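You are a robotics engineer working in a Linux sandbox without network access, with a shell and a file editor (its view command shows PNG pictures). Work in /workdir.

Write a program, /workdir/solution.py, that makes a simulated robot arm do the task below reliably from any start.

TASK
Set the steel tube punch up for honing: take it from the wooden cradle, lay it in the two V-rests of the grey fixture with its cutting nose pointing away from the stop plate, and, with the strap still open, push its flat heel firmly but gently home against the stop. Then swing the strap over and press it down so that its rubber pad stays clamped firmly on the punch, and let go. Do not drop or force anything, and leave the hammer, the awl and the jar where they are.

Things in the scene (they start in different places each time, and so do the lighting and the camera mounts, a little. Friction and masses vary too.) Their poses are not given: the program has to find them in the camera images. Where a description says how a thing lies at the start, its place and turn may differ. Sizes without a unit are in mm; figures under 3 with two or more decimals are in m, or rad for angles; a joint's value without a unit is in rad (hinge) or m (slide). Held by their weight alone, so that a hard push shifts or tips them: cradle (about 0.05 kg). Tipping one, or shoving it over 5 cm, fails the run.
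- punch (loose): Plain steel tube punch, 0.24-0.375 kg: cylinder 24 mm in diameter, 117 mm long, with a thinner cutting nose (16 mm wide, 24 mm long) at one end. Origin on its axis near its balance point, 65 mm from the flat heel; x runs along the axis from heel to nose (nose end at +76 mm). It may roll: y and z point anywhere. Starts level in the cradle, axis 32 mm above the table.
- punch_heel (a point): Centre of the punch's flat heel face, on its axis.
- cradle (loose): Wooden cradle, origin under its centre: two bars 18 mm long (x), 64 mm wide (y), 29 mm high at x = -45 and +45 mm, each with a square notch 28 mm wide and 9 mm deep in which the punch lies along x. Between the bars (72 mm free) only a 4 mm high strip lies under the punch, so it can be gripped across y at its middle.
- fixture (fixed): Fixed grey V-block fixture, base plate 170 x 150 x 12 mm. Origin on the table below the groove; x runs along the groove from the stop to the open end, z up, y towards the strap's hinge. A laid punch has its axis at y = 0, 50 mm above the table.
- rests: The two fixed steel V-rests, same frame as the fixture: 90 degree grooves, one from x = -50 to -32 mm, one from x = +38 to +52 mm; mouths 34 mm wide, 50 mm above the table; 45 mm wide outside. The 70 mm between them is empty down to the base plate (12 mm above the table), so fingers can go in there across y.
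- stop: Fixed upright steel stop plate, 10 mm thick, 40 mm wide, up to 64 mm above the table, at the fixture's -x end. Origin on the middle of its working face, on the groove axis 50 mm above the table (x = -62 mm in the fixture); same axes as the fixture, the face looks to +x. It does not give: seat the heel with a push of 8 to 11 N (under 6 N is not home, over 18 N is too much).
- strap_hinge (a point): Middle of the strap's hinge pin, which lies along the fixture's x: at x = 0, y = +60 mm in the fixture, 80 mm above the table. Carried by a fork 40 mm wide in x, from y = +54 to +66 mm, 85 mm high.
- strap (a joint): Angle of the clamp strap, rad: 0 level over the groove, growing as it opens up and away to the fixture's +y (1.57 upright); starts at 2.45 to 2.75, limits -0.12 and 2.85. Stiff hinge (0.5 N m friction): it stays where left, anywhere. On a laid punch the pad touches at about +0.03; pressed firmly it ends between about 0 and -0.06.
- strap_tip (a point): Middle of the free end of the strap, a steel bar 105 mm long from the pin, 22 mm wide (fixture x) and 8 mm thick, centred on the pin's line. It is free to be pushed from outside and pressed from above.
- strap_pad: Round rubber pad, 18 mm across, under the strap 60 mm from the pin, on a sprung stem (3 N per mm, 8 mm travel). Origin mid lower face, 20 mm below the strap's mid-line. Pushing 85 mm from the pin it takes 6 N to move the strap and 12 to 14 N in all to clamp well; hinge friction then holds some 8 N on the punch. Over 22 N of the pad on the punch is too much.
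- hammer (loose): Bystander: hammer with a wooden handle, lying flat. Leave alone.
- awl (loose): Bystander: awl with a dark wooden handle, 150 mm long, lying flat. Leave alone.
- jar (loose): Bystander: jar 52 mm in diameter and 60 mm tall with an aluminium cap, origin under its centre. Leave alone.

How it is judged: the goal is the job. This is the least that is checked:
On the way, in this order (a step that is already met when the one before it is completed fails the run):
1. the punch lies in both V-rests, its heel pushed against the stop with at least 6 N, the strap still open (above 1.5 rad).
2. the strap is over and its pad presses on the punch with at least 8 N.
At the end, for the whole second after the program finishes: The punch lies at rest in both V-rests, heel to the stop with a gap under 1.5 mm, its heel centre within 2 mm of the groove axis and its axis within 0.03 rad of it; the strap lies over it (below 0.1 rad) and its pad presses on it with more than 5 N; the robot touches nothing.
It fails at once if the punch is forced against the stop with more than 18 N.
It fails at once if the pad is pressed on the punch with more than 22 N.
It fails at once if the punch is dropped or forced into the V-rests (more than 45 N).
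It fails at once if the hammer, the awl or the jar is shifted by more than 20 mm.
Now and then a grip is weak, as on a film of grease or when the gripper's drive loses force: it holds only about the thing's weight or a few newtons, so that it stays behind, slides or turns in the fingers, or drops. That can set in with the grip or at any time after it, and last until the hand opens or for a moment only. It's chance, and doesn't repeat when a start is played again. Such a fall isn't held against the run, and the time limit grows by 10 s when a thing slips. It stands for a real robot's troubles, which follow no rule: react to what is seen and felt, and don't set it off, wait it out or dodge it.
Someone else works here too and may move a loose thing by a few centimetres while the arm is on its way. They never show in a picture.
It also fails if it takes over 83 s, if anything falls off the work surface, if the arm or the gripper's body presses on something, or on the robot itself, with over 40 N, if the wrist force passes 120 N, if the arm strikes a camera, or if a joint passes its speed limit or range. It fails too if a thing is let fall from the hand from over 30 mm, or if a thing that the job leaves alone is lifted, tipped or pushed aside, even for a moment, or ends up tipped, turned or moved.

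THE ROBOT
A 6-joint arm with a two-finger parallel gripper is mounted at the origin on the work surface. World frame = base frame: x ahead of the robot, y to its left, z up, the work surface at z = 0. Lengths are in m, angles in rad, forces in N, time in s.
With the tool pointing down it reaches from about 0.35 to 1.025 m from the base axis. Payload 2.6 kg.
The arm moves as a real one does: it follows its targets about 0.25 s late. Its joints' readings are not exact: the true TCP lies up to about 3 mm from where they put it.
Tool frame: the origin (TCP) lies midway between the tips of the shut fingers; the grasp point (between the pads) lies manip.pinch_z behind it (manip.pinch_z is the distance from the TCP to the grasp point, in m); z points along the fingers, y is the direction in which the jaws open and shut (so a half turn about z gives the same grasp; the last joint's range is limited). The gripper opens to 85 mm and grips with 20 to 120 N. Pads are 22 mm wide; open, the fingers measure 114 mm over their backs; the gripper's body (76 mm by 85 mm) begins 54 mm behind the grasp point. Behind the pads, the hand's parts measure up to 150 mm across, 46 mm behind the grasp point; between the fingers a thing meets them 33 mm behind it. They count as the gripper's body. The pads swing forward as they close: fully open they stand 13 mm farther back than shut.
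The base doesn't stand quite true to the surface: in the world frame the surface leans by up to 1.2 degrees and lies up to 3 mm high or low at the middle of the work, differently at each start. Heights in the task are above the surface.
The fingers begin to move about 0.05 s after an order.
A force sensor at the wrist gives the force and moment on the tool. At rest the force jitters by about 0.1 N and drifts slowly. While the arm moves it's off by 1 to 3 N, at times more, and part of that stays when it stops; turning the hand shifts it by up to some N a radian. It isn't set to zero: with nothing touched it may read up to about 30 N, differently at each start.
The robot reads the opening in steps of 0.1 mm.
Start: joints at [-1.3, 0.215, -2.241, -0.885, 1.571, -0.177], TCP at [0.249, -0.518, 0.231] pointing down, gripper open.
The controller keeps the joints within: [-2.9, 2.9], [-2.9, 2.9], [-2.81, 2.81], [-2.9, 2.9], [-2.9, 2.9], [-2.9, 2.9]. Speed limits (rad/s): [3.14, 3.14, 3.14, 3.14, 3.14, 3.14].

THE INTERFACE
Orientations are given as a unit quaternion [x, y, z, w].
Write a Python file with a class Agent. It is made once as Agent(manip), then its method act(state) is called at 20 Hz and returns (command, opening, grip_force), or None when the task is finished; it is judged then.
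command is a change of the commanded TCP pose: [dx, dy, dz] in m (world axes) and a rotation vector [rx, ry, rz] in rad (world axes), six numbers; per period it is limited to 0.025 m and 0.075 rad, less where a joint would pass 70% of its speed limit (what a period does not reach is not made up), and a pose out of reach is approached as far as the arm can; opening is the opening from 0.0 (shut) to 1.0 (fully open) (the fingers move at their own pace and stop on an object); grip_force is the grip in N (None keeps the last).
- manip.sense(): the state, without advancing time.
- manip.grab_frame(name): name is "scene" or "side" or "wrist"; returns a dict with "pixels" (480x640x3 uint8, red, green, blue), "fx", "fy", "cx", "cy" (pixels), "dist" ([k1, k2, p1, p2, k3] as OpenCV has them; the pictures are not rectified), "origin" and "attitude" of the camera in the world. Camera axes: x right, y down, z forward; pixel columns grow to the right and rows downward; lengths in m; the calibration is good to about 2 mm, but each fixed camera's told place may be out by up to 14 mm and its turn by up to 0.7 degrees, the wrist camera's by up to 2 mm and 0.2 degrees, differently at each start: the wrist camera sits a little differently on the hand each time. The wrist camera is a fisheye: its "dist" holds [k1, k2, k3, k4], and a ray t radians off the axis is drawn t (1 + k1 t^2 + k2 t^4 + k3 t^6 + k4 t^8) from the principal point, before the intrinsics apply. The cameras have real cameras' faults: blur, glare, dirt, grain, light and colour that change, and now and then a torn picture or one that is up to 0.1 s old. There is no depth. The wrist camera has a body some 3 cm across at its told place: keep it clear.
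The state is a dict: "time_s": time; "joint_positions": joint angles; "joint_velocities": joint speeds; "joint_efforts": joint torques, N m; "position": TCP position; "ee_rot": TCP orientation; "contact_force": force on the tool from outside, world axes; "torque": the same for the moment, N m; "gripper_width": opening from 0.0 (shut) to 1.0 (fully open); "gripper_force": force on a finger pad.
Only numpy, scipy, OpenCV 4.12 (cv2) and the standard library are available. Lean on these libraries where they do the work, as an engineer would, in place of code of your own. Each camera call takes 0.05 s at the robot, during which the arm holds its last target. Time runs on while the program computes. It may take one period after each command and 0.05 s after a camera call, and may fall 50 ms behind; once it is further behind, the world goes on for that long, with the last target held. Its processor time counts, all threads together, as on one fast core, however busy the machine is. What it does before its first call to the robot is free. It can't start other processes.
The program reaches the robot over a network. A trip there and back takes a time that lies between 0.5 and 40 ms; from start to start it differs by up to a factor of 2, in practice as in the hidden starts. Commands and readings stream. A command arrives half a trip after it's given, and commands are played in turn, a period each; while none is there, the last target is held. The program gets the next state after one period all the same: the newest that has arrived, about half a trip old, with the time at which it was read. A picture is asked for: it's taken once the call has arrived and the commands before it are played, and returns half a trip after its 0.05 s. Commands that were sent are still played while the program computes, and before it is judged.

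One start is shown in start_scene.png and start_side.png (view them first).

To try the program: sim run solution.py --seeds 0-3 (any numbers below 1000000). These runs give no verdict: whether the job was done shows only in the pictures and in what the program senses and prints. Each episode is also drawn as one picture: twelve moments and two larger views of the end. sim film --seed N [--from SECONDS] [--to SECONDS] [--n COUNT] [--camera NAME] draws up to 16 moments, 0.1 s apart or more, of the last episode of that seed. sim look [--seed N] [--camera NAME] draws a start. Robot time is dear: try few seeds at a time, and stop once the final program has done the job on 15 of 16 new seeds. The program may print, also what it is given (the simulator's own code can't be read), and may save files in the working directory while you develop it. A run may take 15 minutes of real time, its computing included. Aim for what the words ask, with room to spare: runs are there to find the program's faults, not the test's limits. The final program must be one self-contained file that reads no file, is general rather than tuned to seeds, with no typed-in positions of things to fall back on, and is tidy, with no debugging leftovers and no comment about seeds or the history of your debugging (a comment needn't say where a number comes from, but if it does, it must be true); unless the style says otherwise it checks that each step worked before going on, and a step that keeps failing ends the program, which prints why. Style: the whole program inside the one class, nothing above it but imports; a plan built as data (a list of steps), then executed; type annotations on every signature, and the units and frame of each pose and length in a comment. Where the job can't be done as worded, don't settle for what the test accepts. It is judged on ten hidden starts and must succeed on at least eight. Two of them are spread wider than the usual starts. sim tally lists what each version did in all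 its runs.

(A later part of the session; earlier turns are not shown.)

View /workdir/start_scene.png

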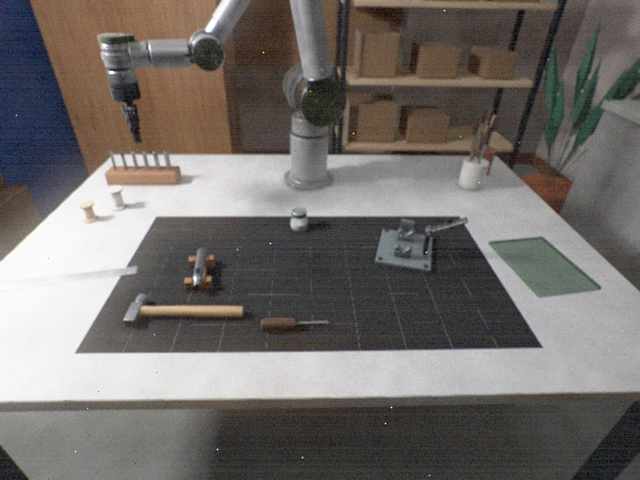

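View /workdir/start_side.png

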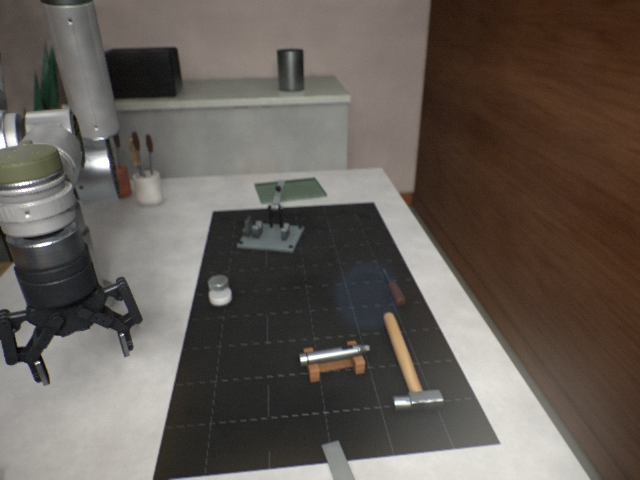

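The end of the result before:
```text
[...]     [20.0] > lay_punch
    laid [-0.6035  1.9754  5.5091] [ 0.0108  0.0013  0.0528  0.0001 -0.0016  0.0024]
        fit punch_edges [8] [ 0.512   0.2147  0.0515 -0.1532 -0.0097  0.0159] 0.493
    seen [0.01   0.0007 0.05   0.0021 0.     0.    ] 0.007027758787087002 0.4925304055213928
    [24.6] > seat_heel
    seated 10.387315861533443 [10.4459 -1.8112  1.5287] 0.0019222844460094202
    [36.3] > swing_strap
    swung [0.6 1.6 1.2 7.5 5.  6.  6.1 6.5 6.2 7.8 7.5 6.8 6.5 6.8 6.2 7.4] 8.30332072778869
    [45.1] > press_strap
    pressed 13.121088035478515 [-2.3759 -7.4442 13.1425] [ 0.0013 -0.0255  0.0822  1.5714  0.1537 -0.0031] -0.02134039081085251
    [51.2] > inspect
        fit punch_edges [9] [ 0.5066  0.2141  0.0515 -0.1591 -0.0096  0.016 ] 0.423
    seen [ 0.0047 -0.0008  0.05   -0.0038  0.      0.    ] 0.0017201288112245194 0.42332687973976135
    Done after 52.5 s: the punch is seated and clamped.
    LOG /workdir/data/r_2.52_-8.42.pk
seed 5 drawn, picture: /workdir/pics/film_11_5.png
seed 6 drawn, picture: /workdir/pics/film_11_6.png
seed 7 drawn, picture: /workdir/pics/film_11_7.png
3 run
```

```bash
cd /workdir; f=data/r_2.03_-10.57.pk; python3 show.py $f;  python3 show.py $f t 21.6 23.6 2; python3 show.py $f t 26 38 6; python3 show.py $f t 39.4 42 2;  python3 show.py $f t 46 53 4
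```

View /workdir/m.png

```bash
cd /workdir; sim film --seed 5 --from 39.6 --to 41.4 --n 6 --camera scene
```

```text
21.64 lay_pu cmd [10.52  0.93 45.19] at [10.92 -0.13 49.89] F [-0.2  0.2  0. ] w 22.0 g 59
21.74 lay_pu cmd [10.53  0.91 43.99] at [10.89 -0.15 48.69] F [ 0.2  0.1 -0.3] w 22.0 g 59
21.84 lay_pu cmd [10.54  0.9  42.79] at [10.93 -0.17 47.52] F [ 0.3  0.4 -0.2] w 22.0 g 59
21.94 lay_pu cmd [10.55  0.88 41.59] at [10.9  -0.17 46.32] F [ 0.3  0.2 -0.3] w 22.0 g 59
22.04 lay_pu cmd [10.56  0.86 40.39] at [10.91 -0.2  45.13] F [ 0.3  0.1 -0.2] w 22.0 g 59
22.14 lay_pu cmd [10.56  0.84 39.19] at [10.91 -0.2  43.92] F [ 0.   0.6 -0.4] w 22.0 g 59
22.24 lay_pu cmd [10.57  0.84 38.79] at [10.95 -0.22 42.75] F [ 0.3  0.5 -0.3] w 22.0 g 59
22.34 lay_pu cmd [10.57  0.83 38.39] at [10.93 -0.26 41.56] F [-0.3  0.5 -0.3] w 22.0 g 59
22.44 lay_pu cmd [10.57  0.83 37.99] at [11.03 -0.08 40.84] F [0.  1.  0.8] w 22.0 g 59
22.54 lay_pu cmd [10.58  0.82 37.59] at [11.25  0.14 40.49] F [-0.1  1.4  1.6] w 22.0 g 59
22.64 lay_pu cmd [10.58  0.82 37.19] at [11.34  0.3  40.14] F [-0.6  2.1  2.6] w 22.0 g 59
22.74 lay_pu cmd [10.58  0.81 36.79] at [11.49  0.51 39.9 ] F [-0.5  3.2  3.9] w 22.0 g 59
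22.84 lay_pu cmd [10.59  0.81 36.59] at [11.6   0.74 39.63] F [-0.7  4.2  5.6] w 22.0 g 59
22.94 lay_pu cmd [10.59  0.81 36.59] at [11.69  0.98 39.34] F [-0.8  5.2  6.9] w 22.0 g 60
23.04 lay_pu cmd [10.59  0.81 36.59] at [11.45  0.8  38.64] F [1.4 4.4 3. ] w 24.5 g 2
23.14 lay_pu cmd [10.59  0.81 36.59] at [10.85 -0.18 37.58] F [-0.4  0.3  2. ] w 28.1 g 0
23.24 lay_pu cmd [10.59  0.81 36.59] at [10.85 -0.18 37.56] F [-0.3  0.1  2.5] w 34.7 g 0
23.34 lay_pu cmd [10.59  0.81 36.59] at [10.88 -0.21 37.61] F [-0.1  0.3  2.5] w 40.0 g 0
23.44 lay_pu cmd [10.54  0.9  42.83] at [10.82 -0.17 37.54] F [0.  0.1 2.3] w 40.0 g 0
23.54 lay_pu cmd [10.41  1.1  57.71] at [10.85 -0.19 37.57] F [-0.2  0.2  2.2] w 40.0 g 0
26.02 seat_h cmd [105.63   0.03  42.15] at [104.8   -0.86  64.46] F [0.4 0.2 2.4] w 0.0 g 0
26.32 seat_h cmd [105.65   0.    40.  ] at [105.4   -1.32  44.58] F [-0.1  0.4  1.9] w 0.0 g 0
26.62 seat_h cmd [105.65   0.    40.  ] at [106.22  -1.26  41.89] F [0.2 0.4 2.4] w 0.0 g 0
26.92 seat_h cmd [104.45   0.    40.  ] at [106.12  -1.28  41.38] F [-0.1  0.1 -0.1] w 0.0 g 0
27.22 seat_h cmd [102.05  -0.    40.  ] at [106.78  -1.22  42.03] F [-0.1  0.2  0.2] w 0.0 g 0
27.52 seat_h cmd [99.65 -0.   40.  ] at [102.54  -1.61  39.93] F [-0.  -0.1  0.2] w 0.0 g 0
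27.82 seat_h cmd [97.25 -0.   40.  ] at [99.48 -1.88 39.42] F [-0.2 -0.2 -0.5] w 0.0 g 0
28.12 seat_h cmd [94.85 -0.   40.  ] at [97.73 -1.85 41.02] F [-0.2 -0.2 -0.1] w 0.0 g 0
28.42 seat_h cmd [93.35 -0.   40.  ] at [95.48 -1.93 41.24] F [ 0.8  0.2 -0.6] w 0.0 g 0
28.72 seat_h cmd [92.75 -0.   40.  ] at [94.05 -1.82 41.3 ] F [ 0.6 -0.9 -0.3] w 0.0 g 0
29.02 seat_h cmd [92.15 -0.   40.  ] at [93.24 -1.28 41.3 ] F [ 0.7 -0.8 -0.1] w 0.0 g 0
29.32 seat_h cmd [91.55 -0.   40.  ] at [92.59 -1.15 41.27] F [ 0.8 -0.9  0.3] w 0.0 g 0
29.62 seat_h cmd [90.95 -0.   40.  ] at [91.99 -1.16 41.26] F [ 0.7 -1.   0.5] w -0.0 g 0
29.92 seat_h cmd [90.35 -0.   40.  ] at [91.38 -1.18 41.25] F [ 0.6 -1.   0.7] w -0.0 g 1
30.22 seat_h cmd [89.75 -0.   40.  ] at [90.72 -1.09 41.22] F [ 0.8 -1.   0.7] w 0.0 g 1
30.52 seat_h cmd [89.15 -0.   39.88] at [90.4 -1.1 41.3] F [ 3.5 -0.3 -1.3] w -0.0 g 2
30.82 seat_h cmd [88.73 -0.   39.26] at [90.41 -1.19 41.7 ] F [ 6.2 -0.2 -1.5] w -0.0 g 3
31.12 seat_h cmd [88.41 -0.   38.67] at [90.43 -1.21 41.93] F [ 6.5 -0.2 -1.7] w -0.0 g 3
31.42 seat_h cmd [88.11 -0.   38.08] at [90.46 -1.19 42.16] F [ 6.6 -0.1 -1.8] w -0.0 g 3
31.72 seat_h cmd [87.8  -0.   37.47] at [90.48 -1.21 42.36] F [ 6.5 -0.2 -1.6] w -0.0 g 3
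32.02 seat_h cmd [87.49 -0.   36.87] at [90.52 -0.91 42.6 ] F [ 6.7 -0.3 -1.6] w -0.0 g 3
32.32 seat_h cmd [87.19 -0.   36.28] at [90.53 -0.84 42.8 ] F [ 6.7 -0.4 -1.8] w -0.0 g 3
32.62 seat_h cmd [86.88 -0.   35.69] at [90.57 -0.79 43.04] F [ 6.5 -0.5 -1.6] w -0.0 g 3
32.92 seat_h cmd [86.57 -0.   35.08] at [90.57 -0.77 43.21] F [ 6.5 -0.6 -1.7] w -0.0 g 3
33.22 seat_h cmd [86.32 -0.   34.53] at [90.55 -0.83 42.66] F [ 7.9 -0.6 -1.6] w -0.0 g 4
33.52 seat_h cmd [86.13 -0.   34.02] at [90.53 -0.84 42.28] F [ 8.5 -0.6 -1.7] w -0.0 g 4
33.82 seat_h cmd [85.98 -0.   33.54] at [90.53 -0.9  41.92] F [ 9.  -0.8 -1.6] w -0.0 g 4
34.12 seat_h cmd [85.86 -0.   33.11] at [90.53 -0.95 41.57] F [ 8.8 -0.6 -0.8] w 0.0 g 4
34.42 seat_h cmd [85.7 -0.  32.8] at [90.55 -1.05 41.39] F [ 8.  -1.3  0.7] w 0.0 g 4
34.72 seat_h cmd [85.46 -0.   32.63] at [90.58 -1.05 41.37] F [ 7.4 -1.3  2. ] w 0.0 g 4
35.02 seat_h cmd [85.24 -0.   32.53] at [90.56 -1.03 41.36] F [ 8.2 -1.2  1.8] w 0.0 g 4
35.32 seat_h cmd [85.09 -0.   32.43] at [90.56 -1.07 41.38] F [ 9.1 -1.1  1.4] w 0.0 g 5
35.62 seat_h cmd [84.99 -0.   32.34] at [90.54 -1.05 41.37] F [ 9.7 -1.   1.2] w 0.0 g 5
35.92 seat_h cmd [84.9  -0.   32.25] at [90.57 -1.07 41.38] F [10.  -1.   1.4] w 0.0 g 5
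36.22 seat_h cmd [84.81 -0.   32.17] at [90.57 -1.06 41.38] F [10.1 -1.   1.5] w 0.0 g 5
36.52 seat_h cmd [84.75 -0.   32.13] at [90.55 -1.06 41.37] F [10.3 -1.   1.7] w 0.0 g 5
36.82 seat_h cmd [87.86 -0.   32.13] at [90.56 -1.08 41.39] F [10.6 -1.1  1.6] w 0.0 g 5
37.12 seat_h cmd [96.75 -0.   32.13] at [90.66 -0.52 39.46] F [ 2.  -0.3  2.1] w -0.0 g 1
37.42 seat_h cmd [96.42  0.57 73.1 ] at [94.37 -0.25 34.58] F [ 0.4 -0.3  0.6] w 0.0 g 0
37.72 seat_h cmd [ 96.08   1.15 114.07] at [97.89  0.65 75.5 ] F [-0.3  0.3 -0.4] w 0.0 g 0
39.42 swing_ cmd [ 37.94  99.95 204.13] at [ 59.76  60.93 199.53] F [ 1.1 -2.8  1. ] w 0.0 g 0
39.52 swing_ cmd [ 30.77 112.15 205.39] at [ 52.58  73.09 201.09] F [ 1.9 -1.   0.6] w 0.0 g 0
39.62 swing_ cmd [ 23.94 123.75 206.59] at [ 45.51  85.63 203.54] F [2.7 0.5 1. ] w 0.0 g 0
39.72 swing_ cmd [ 17.62 134.48 207.69] at [ 38.38  98.05 206.08] F [ 1.3 -0.6  1.6] w 0.0 g 0
39.82 swing_ cmd [ 11.97 144.09 208.69] at [ 31.45 110.19 208.63] F [ 0.5 -0.8 -0.4] w 0.0 g 0
39.92 swing_ cmd [  7.13 152.31 209.53] at [ 24.84 121.72 210.78] F [ 1.3 -1.   2.2] w 0.0 g 0
40.02 swing_ cmd [  3.27 158.87 210.21] at [ 18.43 132.26 211.71] F [ 0.5 -0.   1.3] w 0.0 g 0
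40.12 swing_ cmd [  0.54 163.5  210.69] at [ 13.59 142.12 213.54] F [ 3.2 -0.5  0.5] w 0.0 g 0
40.22 swing_ cmd [ -0.89 165.94 210.94] at [  9.22 150.43 215.38] F [1.9 0.1 0.8] w 0.0 g 0
40.32 swing_ cmd [ -1.07 166.25 210.01] at [  5.07 156.71 215.65] F [ 2.3 -0.6  0.2] w 0.0 g 0
40.42 swing_ cmd [ -1.02 166.15 202.95] at [  2.73 161.14 216.08] F [ 1.6 -0.8  1.1] w 0.0 g 0
40.52 swing_ cmd [ -0.91 165.97 190.34] at [  1.25 163.36 214.36] F [ 1.7 -0.1  1.1] w 0.0 g 0
40.62 swing_ cmd [ -0.78 165.74 173.78] at [  0.74 164.32 209.86] F [1.6 0.3 1.1] w 0.0 g 0
40.72 swing_ cmd [ -0.62 165.48 154.83] at [  0.56 164.63 201.07] F [ 2.6 -0.8  1.7] w 0.0 g 0
40.82 swing_ cmd [ -0.46 165.2  135.1 ] at [  0.28 164.6  187.83] F [ 1.4 -0.3  1.9] w 0.0 g 0
40.92 swing_ cmd [ -0.3  164.93 116.15] at [  0.31 164.44 171.77] F [ 2.4 -0.4  1.7] w 0.0 g 0
41.02 swing_ cmd [ -0.17 164.7   99.58] at [  0.5  164.27 153.87] F [ 2.2 -1.5  0.3] w 0.0 g 0
41.12 swing_ cmd [ -0.07 164.52  86.98] at [  0.52 163.9  135.1 ] F [ 0.8 -0.1  1.5] w 0.0 g 0
41.22 swing_ cmd [ -0.01 164.42  79.91] at [  0.93 165.97 118.22] F [-6.5 10.1  8.1] w -0.0 g 6
41.32 swing_ cmd [  0.   164.41  78.96] at [  2.43 169.83 106.92] F [-6.2 12.8 20.7] w -0.0 g 8
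41.42 swing_ cmd [  0.   164.41  78.96] at [  3.62 168.66  96.6 ] F [1.3 4.1 3.7] w -0.0 g 0
41.52 swing_ cmd [  0.   164.41  78.96] at [ -2.76 162.94  81.58] F [ 1.3 -2.3 -2.2] w 0.0 g 0
41.62 swing_ cmd [  0.   163.7   82.79] at [ -0.17 164.82  82.22] F [ 2.4 -3.7 -4.5] w 0.0 g 0
41.72 swing_ cmd [  0.   162.04  90.37] at [ -0.41 164.64  81.06] F [ 1.6 -3.3 -5.8] w 0.0 g 0
41.82 swing_ cmd [  0.   159.82  97.78] at [  0.26 164.03  81.62] F [ 2.9 -3.4 -4.6] w 0.0 g 0
41.92 swing_ cmd [  0.   157.06 105.  ] at [ -1.72 161.1   82.13] F [ 1.8 -3.3 -6.8] w 0.0 g 0
46.02 swing_ cmd [ -0.11 -15.6  109.82] at [  4.41 -19.31 102.12] F [ 4.6 -9.6 -1.3] w 0.0 g 2
46.22 press_ cmd [ -0.06 -25.73 114.51] at [  0.69 -17.76 103.8 ] F [ 2.2 -6.1 -6.2] w 0.0 g 0
46.42 press_ cmd [  0.   -35.88 117.64] at [ -2.42 -24.84 109.87] F [ 2. -6. -6.] w 0.0 g 0
46.62 press_ cmd [  0.   -35.88 117.64] at [ -2.31 -34.11 114.73] F [ 2.4 -5.5 -6.4] w 0.0 g 0
46.82 press_ cmd [  0.   -35.88 117.64] at [ -1.33 -37.42 116.96] F [ 2.3 -5.5 -5.6] w 0.0 g 0
47.02 press_ cmd [  0.   -35.88 117.64] at [ -0.21 -37.39 118.21] F [ 2.2 -5.5 -5.8] w 0.0 g 0
47.22 press_ cmd [  0.   -35.88 117.64] at [  0.14 -37.09 118.61] F [ 2.2 -5.4 -6. ] w 0.0 g 0
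47.42 press_ cmd [  0.   -35.88 116.48] at [  0.29 -37.   118.76] F [-0.   0.1  0. ] w 0.0 g 0
47.62 press_ cmd [  0.   -35.88 112.09] at [  0.31 -36.95 118.8 ] F [0.1 0.1 0. ] w 0.0 g 0
47.82 press_ cmd [  0.   -35.88 105.83] at [  1.2  -36.83 117.85] F [ 0.2 -0.2  0.4] w 0.0 g 0
48.02 press_ cmd [  0.   -35.88  99.19] at [  1.52 -36.9  111.14] F [ 0.  -0.1  0.3] w 0.0 g 0
48.22 press_ cmd [  0.   -35.88  93.67] at [  2.09 -36.94 104.47] F [ 0.1 -0.1  0.3] w 0.0 g 0
48.42 press_ cmd [  0.   -35.88  90.78] at [  2.2  -37.74  98.98] F [-0.6 -3.1  4.9] w 0.0 g 2
48.62 press_ cmd [  0.   -35.88  89.89] at [  2.15 -38.27  94.82] F [ 1.1 -4.2  5.7] w 0.0 g 2
48.82 press_ cmd [ -0.   -35.88  88.89] at [  2.17 -38.44  93.  ] F [ 0.9 -5.1  5.5] w 0.0 g 2
49.02 press_ cmd [ -0.   -35.88  87.89] at [  2.14 -38.55  91.82] F [ 1.1 -4.9  5.2] w 0.0 g 2
49.22 press_ cmd [ -0.   -35.88  86.89] at [  1.99 -38.46  90.73] F [ 2.9 -4.2  5.1] w 0.0 g 3
49.42 press_ cmd [ -0.   -35.88  85.89] at [  2.02 -38.52  89.88] F [ 2.7 -5.5  6.5] w 0.0 g 3
49.62 press_ cmd [ -0.   -35.88  84.89] at [  2.07 -38.56  88.99] F [ 1.7 -5.9  7.6] w -0.0 g 4
49.82 press_ cmd [ -0.   -35.88  83.93] at [  2.08 -38.59  88.07] F [ 1.2 -6.   9.1] w -0.0 g 4
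50.02 press_ cmd [ -0.   -35.88  83.18] at [  2.11 -38.63  87.17] F [ 0.4 -6.3 10.1] w -0.0 g 5
50.22 press_ cmd [ -0.   -35.88  82.64] at [  2.16 -38.66  86.43] F [-0.5 -6.6 11. ] w -0.0 g 5
50.42 press_ cmd [ -0.   -35.88  82.25] at [  2.18 -38.69  85.85] F [-0.7 -6.8 11.8] w -0.0 g 6
50.62 press_ cmd [ -0.   -35.88  81.96] at [  2.21 -38.69  85.43] F [-1.  -6.4 12.2] w -0.0 g 6
50.82 press_ cmd [ -0.   -35.88  81.76] at [  2.21 -38.69  85.12] F [-1.3 -6.5 12.4] w -0.0 g 6
51.02 press_ cmd [ -0.   -35.88  81.59] at [  2.24 -38.69  84.9 ] F [-1.3 -6.6 12.4] w -0.0 g 6
51.22 press_ cmd [ -0.   -35.88  81.45] at [  2.22 -38.68  84.72] F [-1.6 -6.6 12.8] w -0.0 g 6
51.42 press_ cmd [ -0.   -35.88  81.31] at [  2.22 -38.7   84.57] F [-1.7 -6.5 12.8] w -0.0 g 6
51.62 press_ cmd [ -0.   -35.88  81.2 ] at [  2.22 -38.69  84.44] F [-1.9 -6.4 13.2] w -0.0 g 7
51.82 press_ cmd [ -0.   -35.88  81.2 ] at [  2.22 -38.72  84.32] F [-2.  -6.6 13. ] w -0.0 g 7
52.02 press_ cmd [ -0.03 -35.82  85.  ] at [  2.24 -38.71  84.31] F [-1.8 -6.5 13. ] w -0.0 g 7
52.22 press_ cmd [ -0.11 -35.69  94.19] at [  2.21 -38.69  84.33] F [-1.3 -6.5 11.9] w -0.0 g 6
52.42 press_ cmd [ -0.2  -35.54 105.46] at [ -1.38 -36.8   87.18] F [ 0.2 -0.1 -0.4] w 0.0 g 0
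52.62 press_ cmd [ -0.28 -35.4  115.48] at [ -0.94 -36.47  99.93] F [-0.9 -0.6 -0.9] w 0.0 g 0
52.82 press_ cmd [ -0.33 -35.32 120.93] at [ -1.66 -36.23 110.81] F [-0.3 -0.1  0.4] w 0.0 g 0
```

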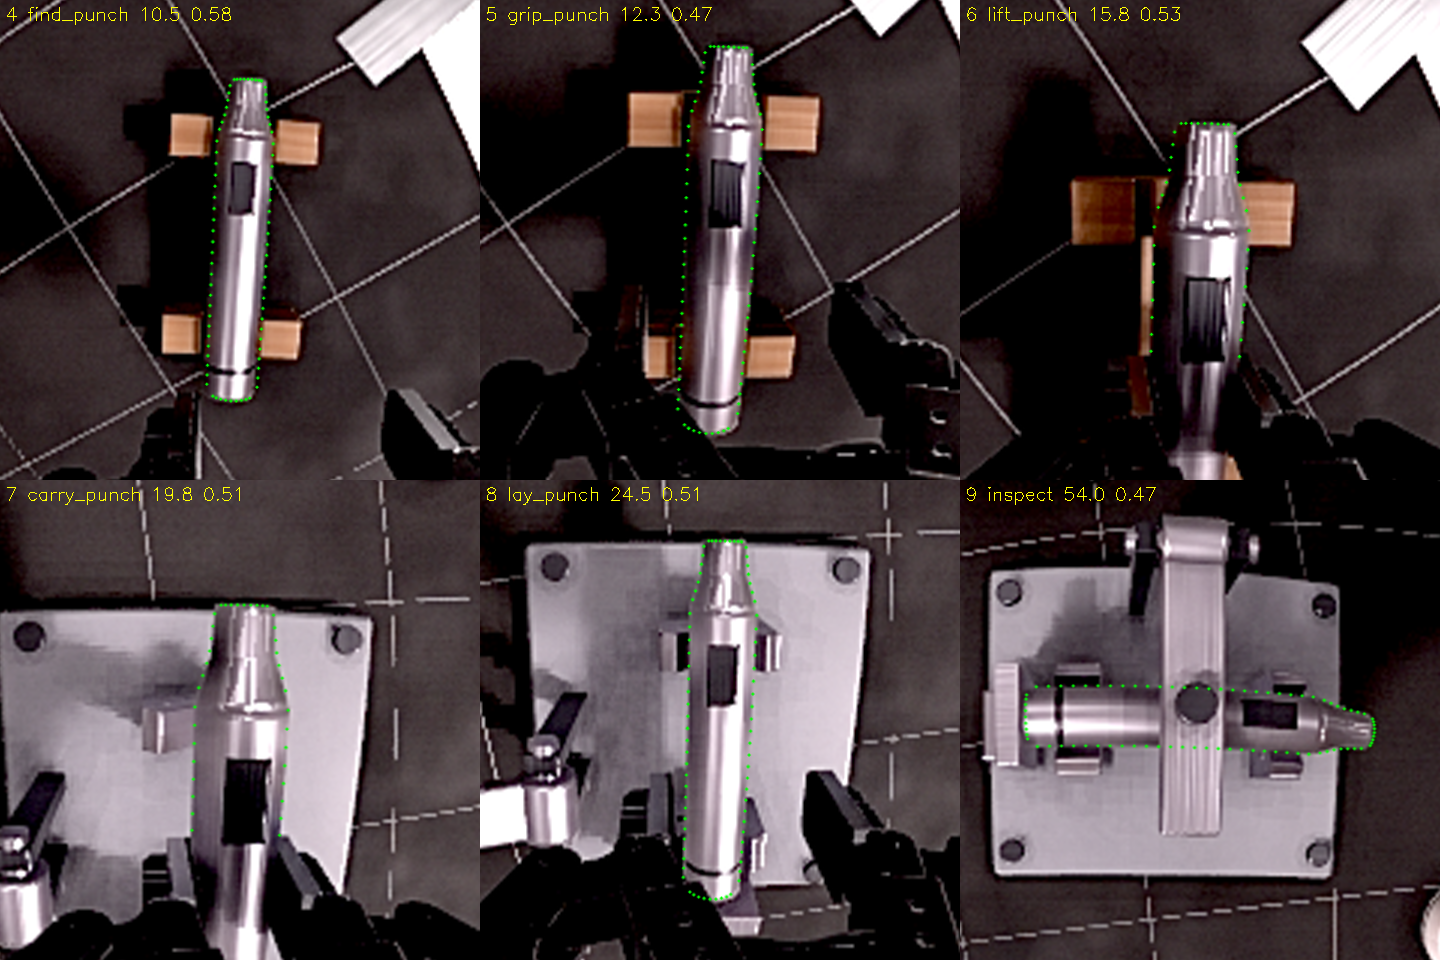

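```text
picture: /workdir/pics/part_0_5.png
```

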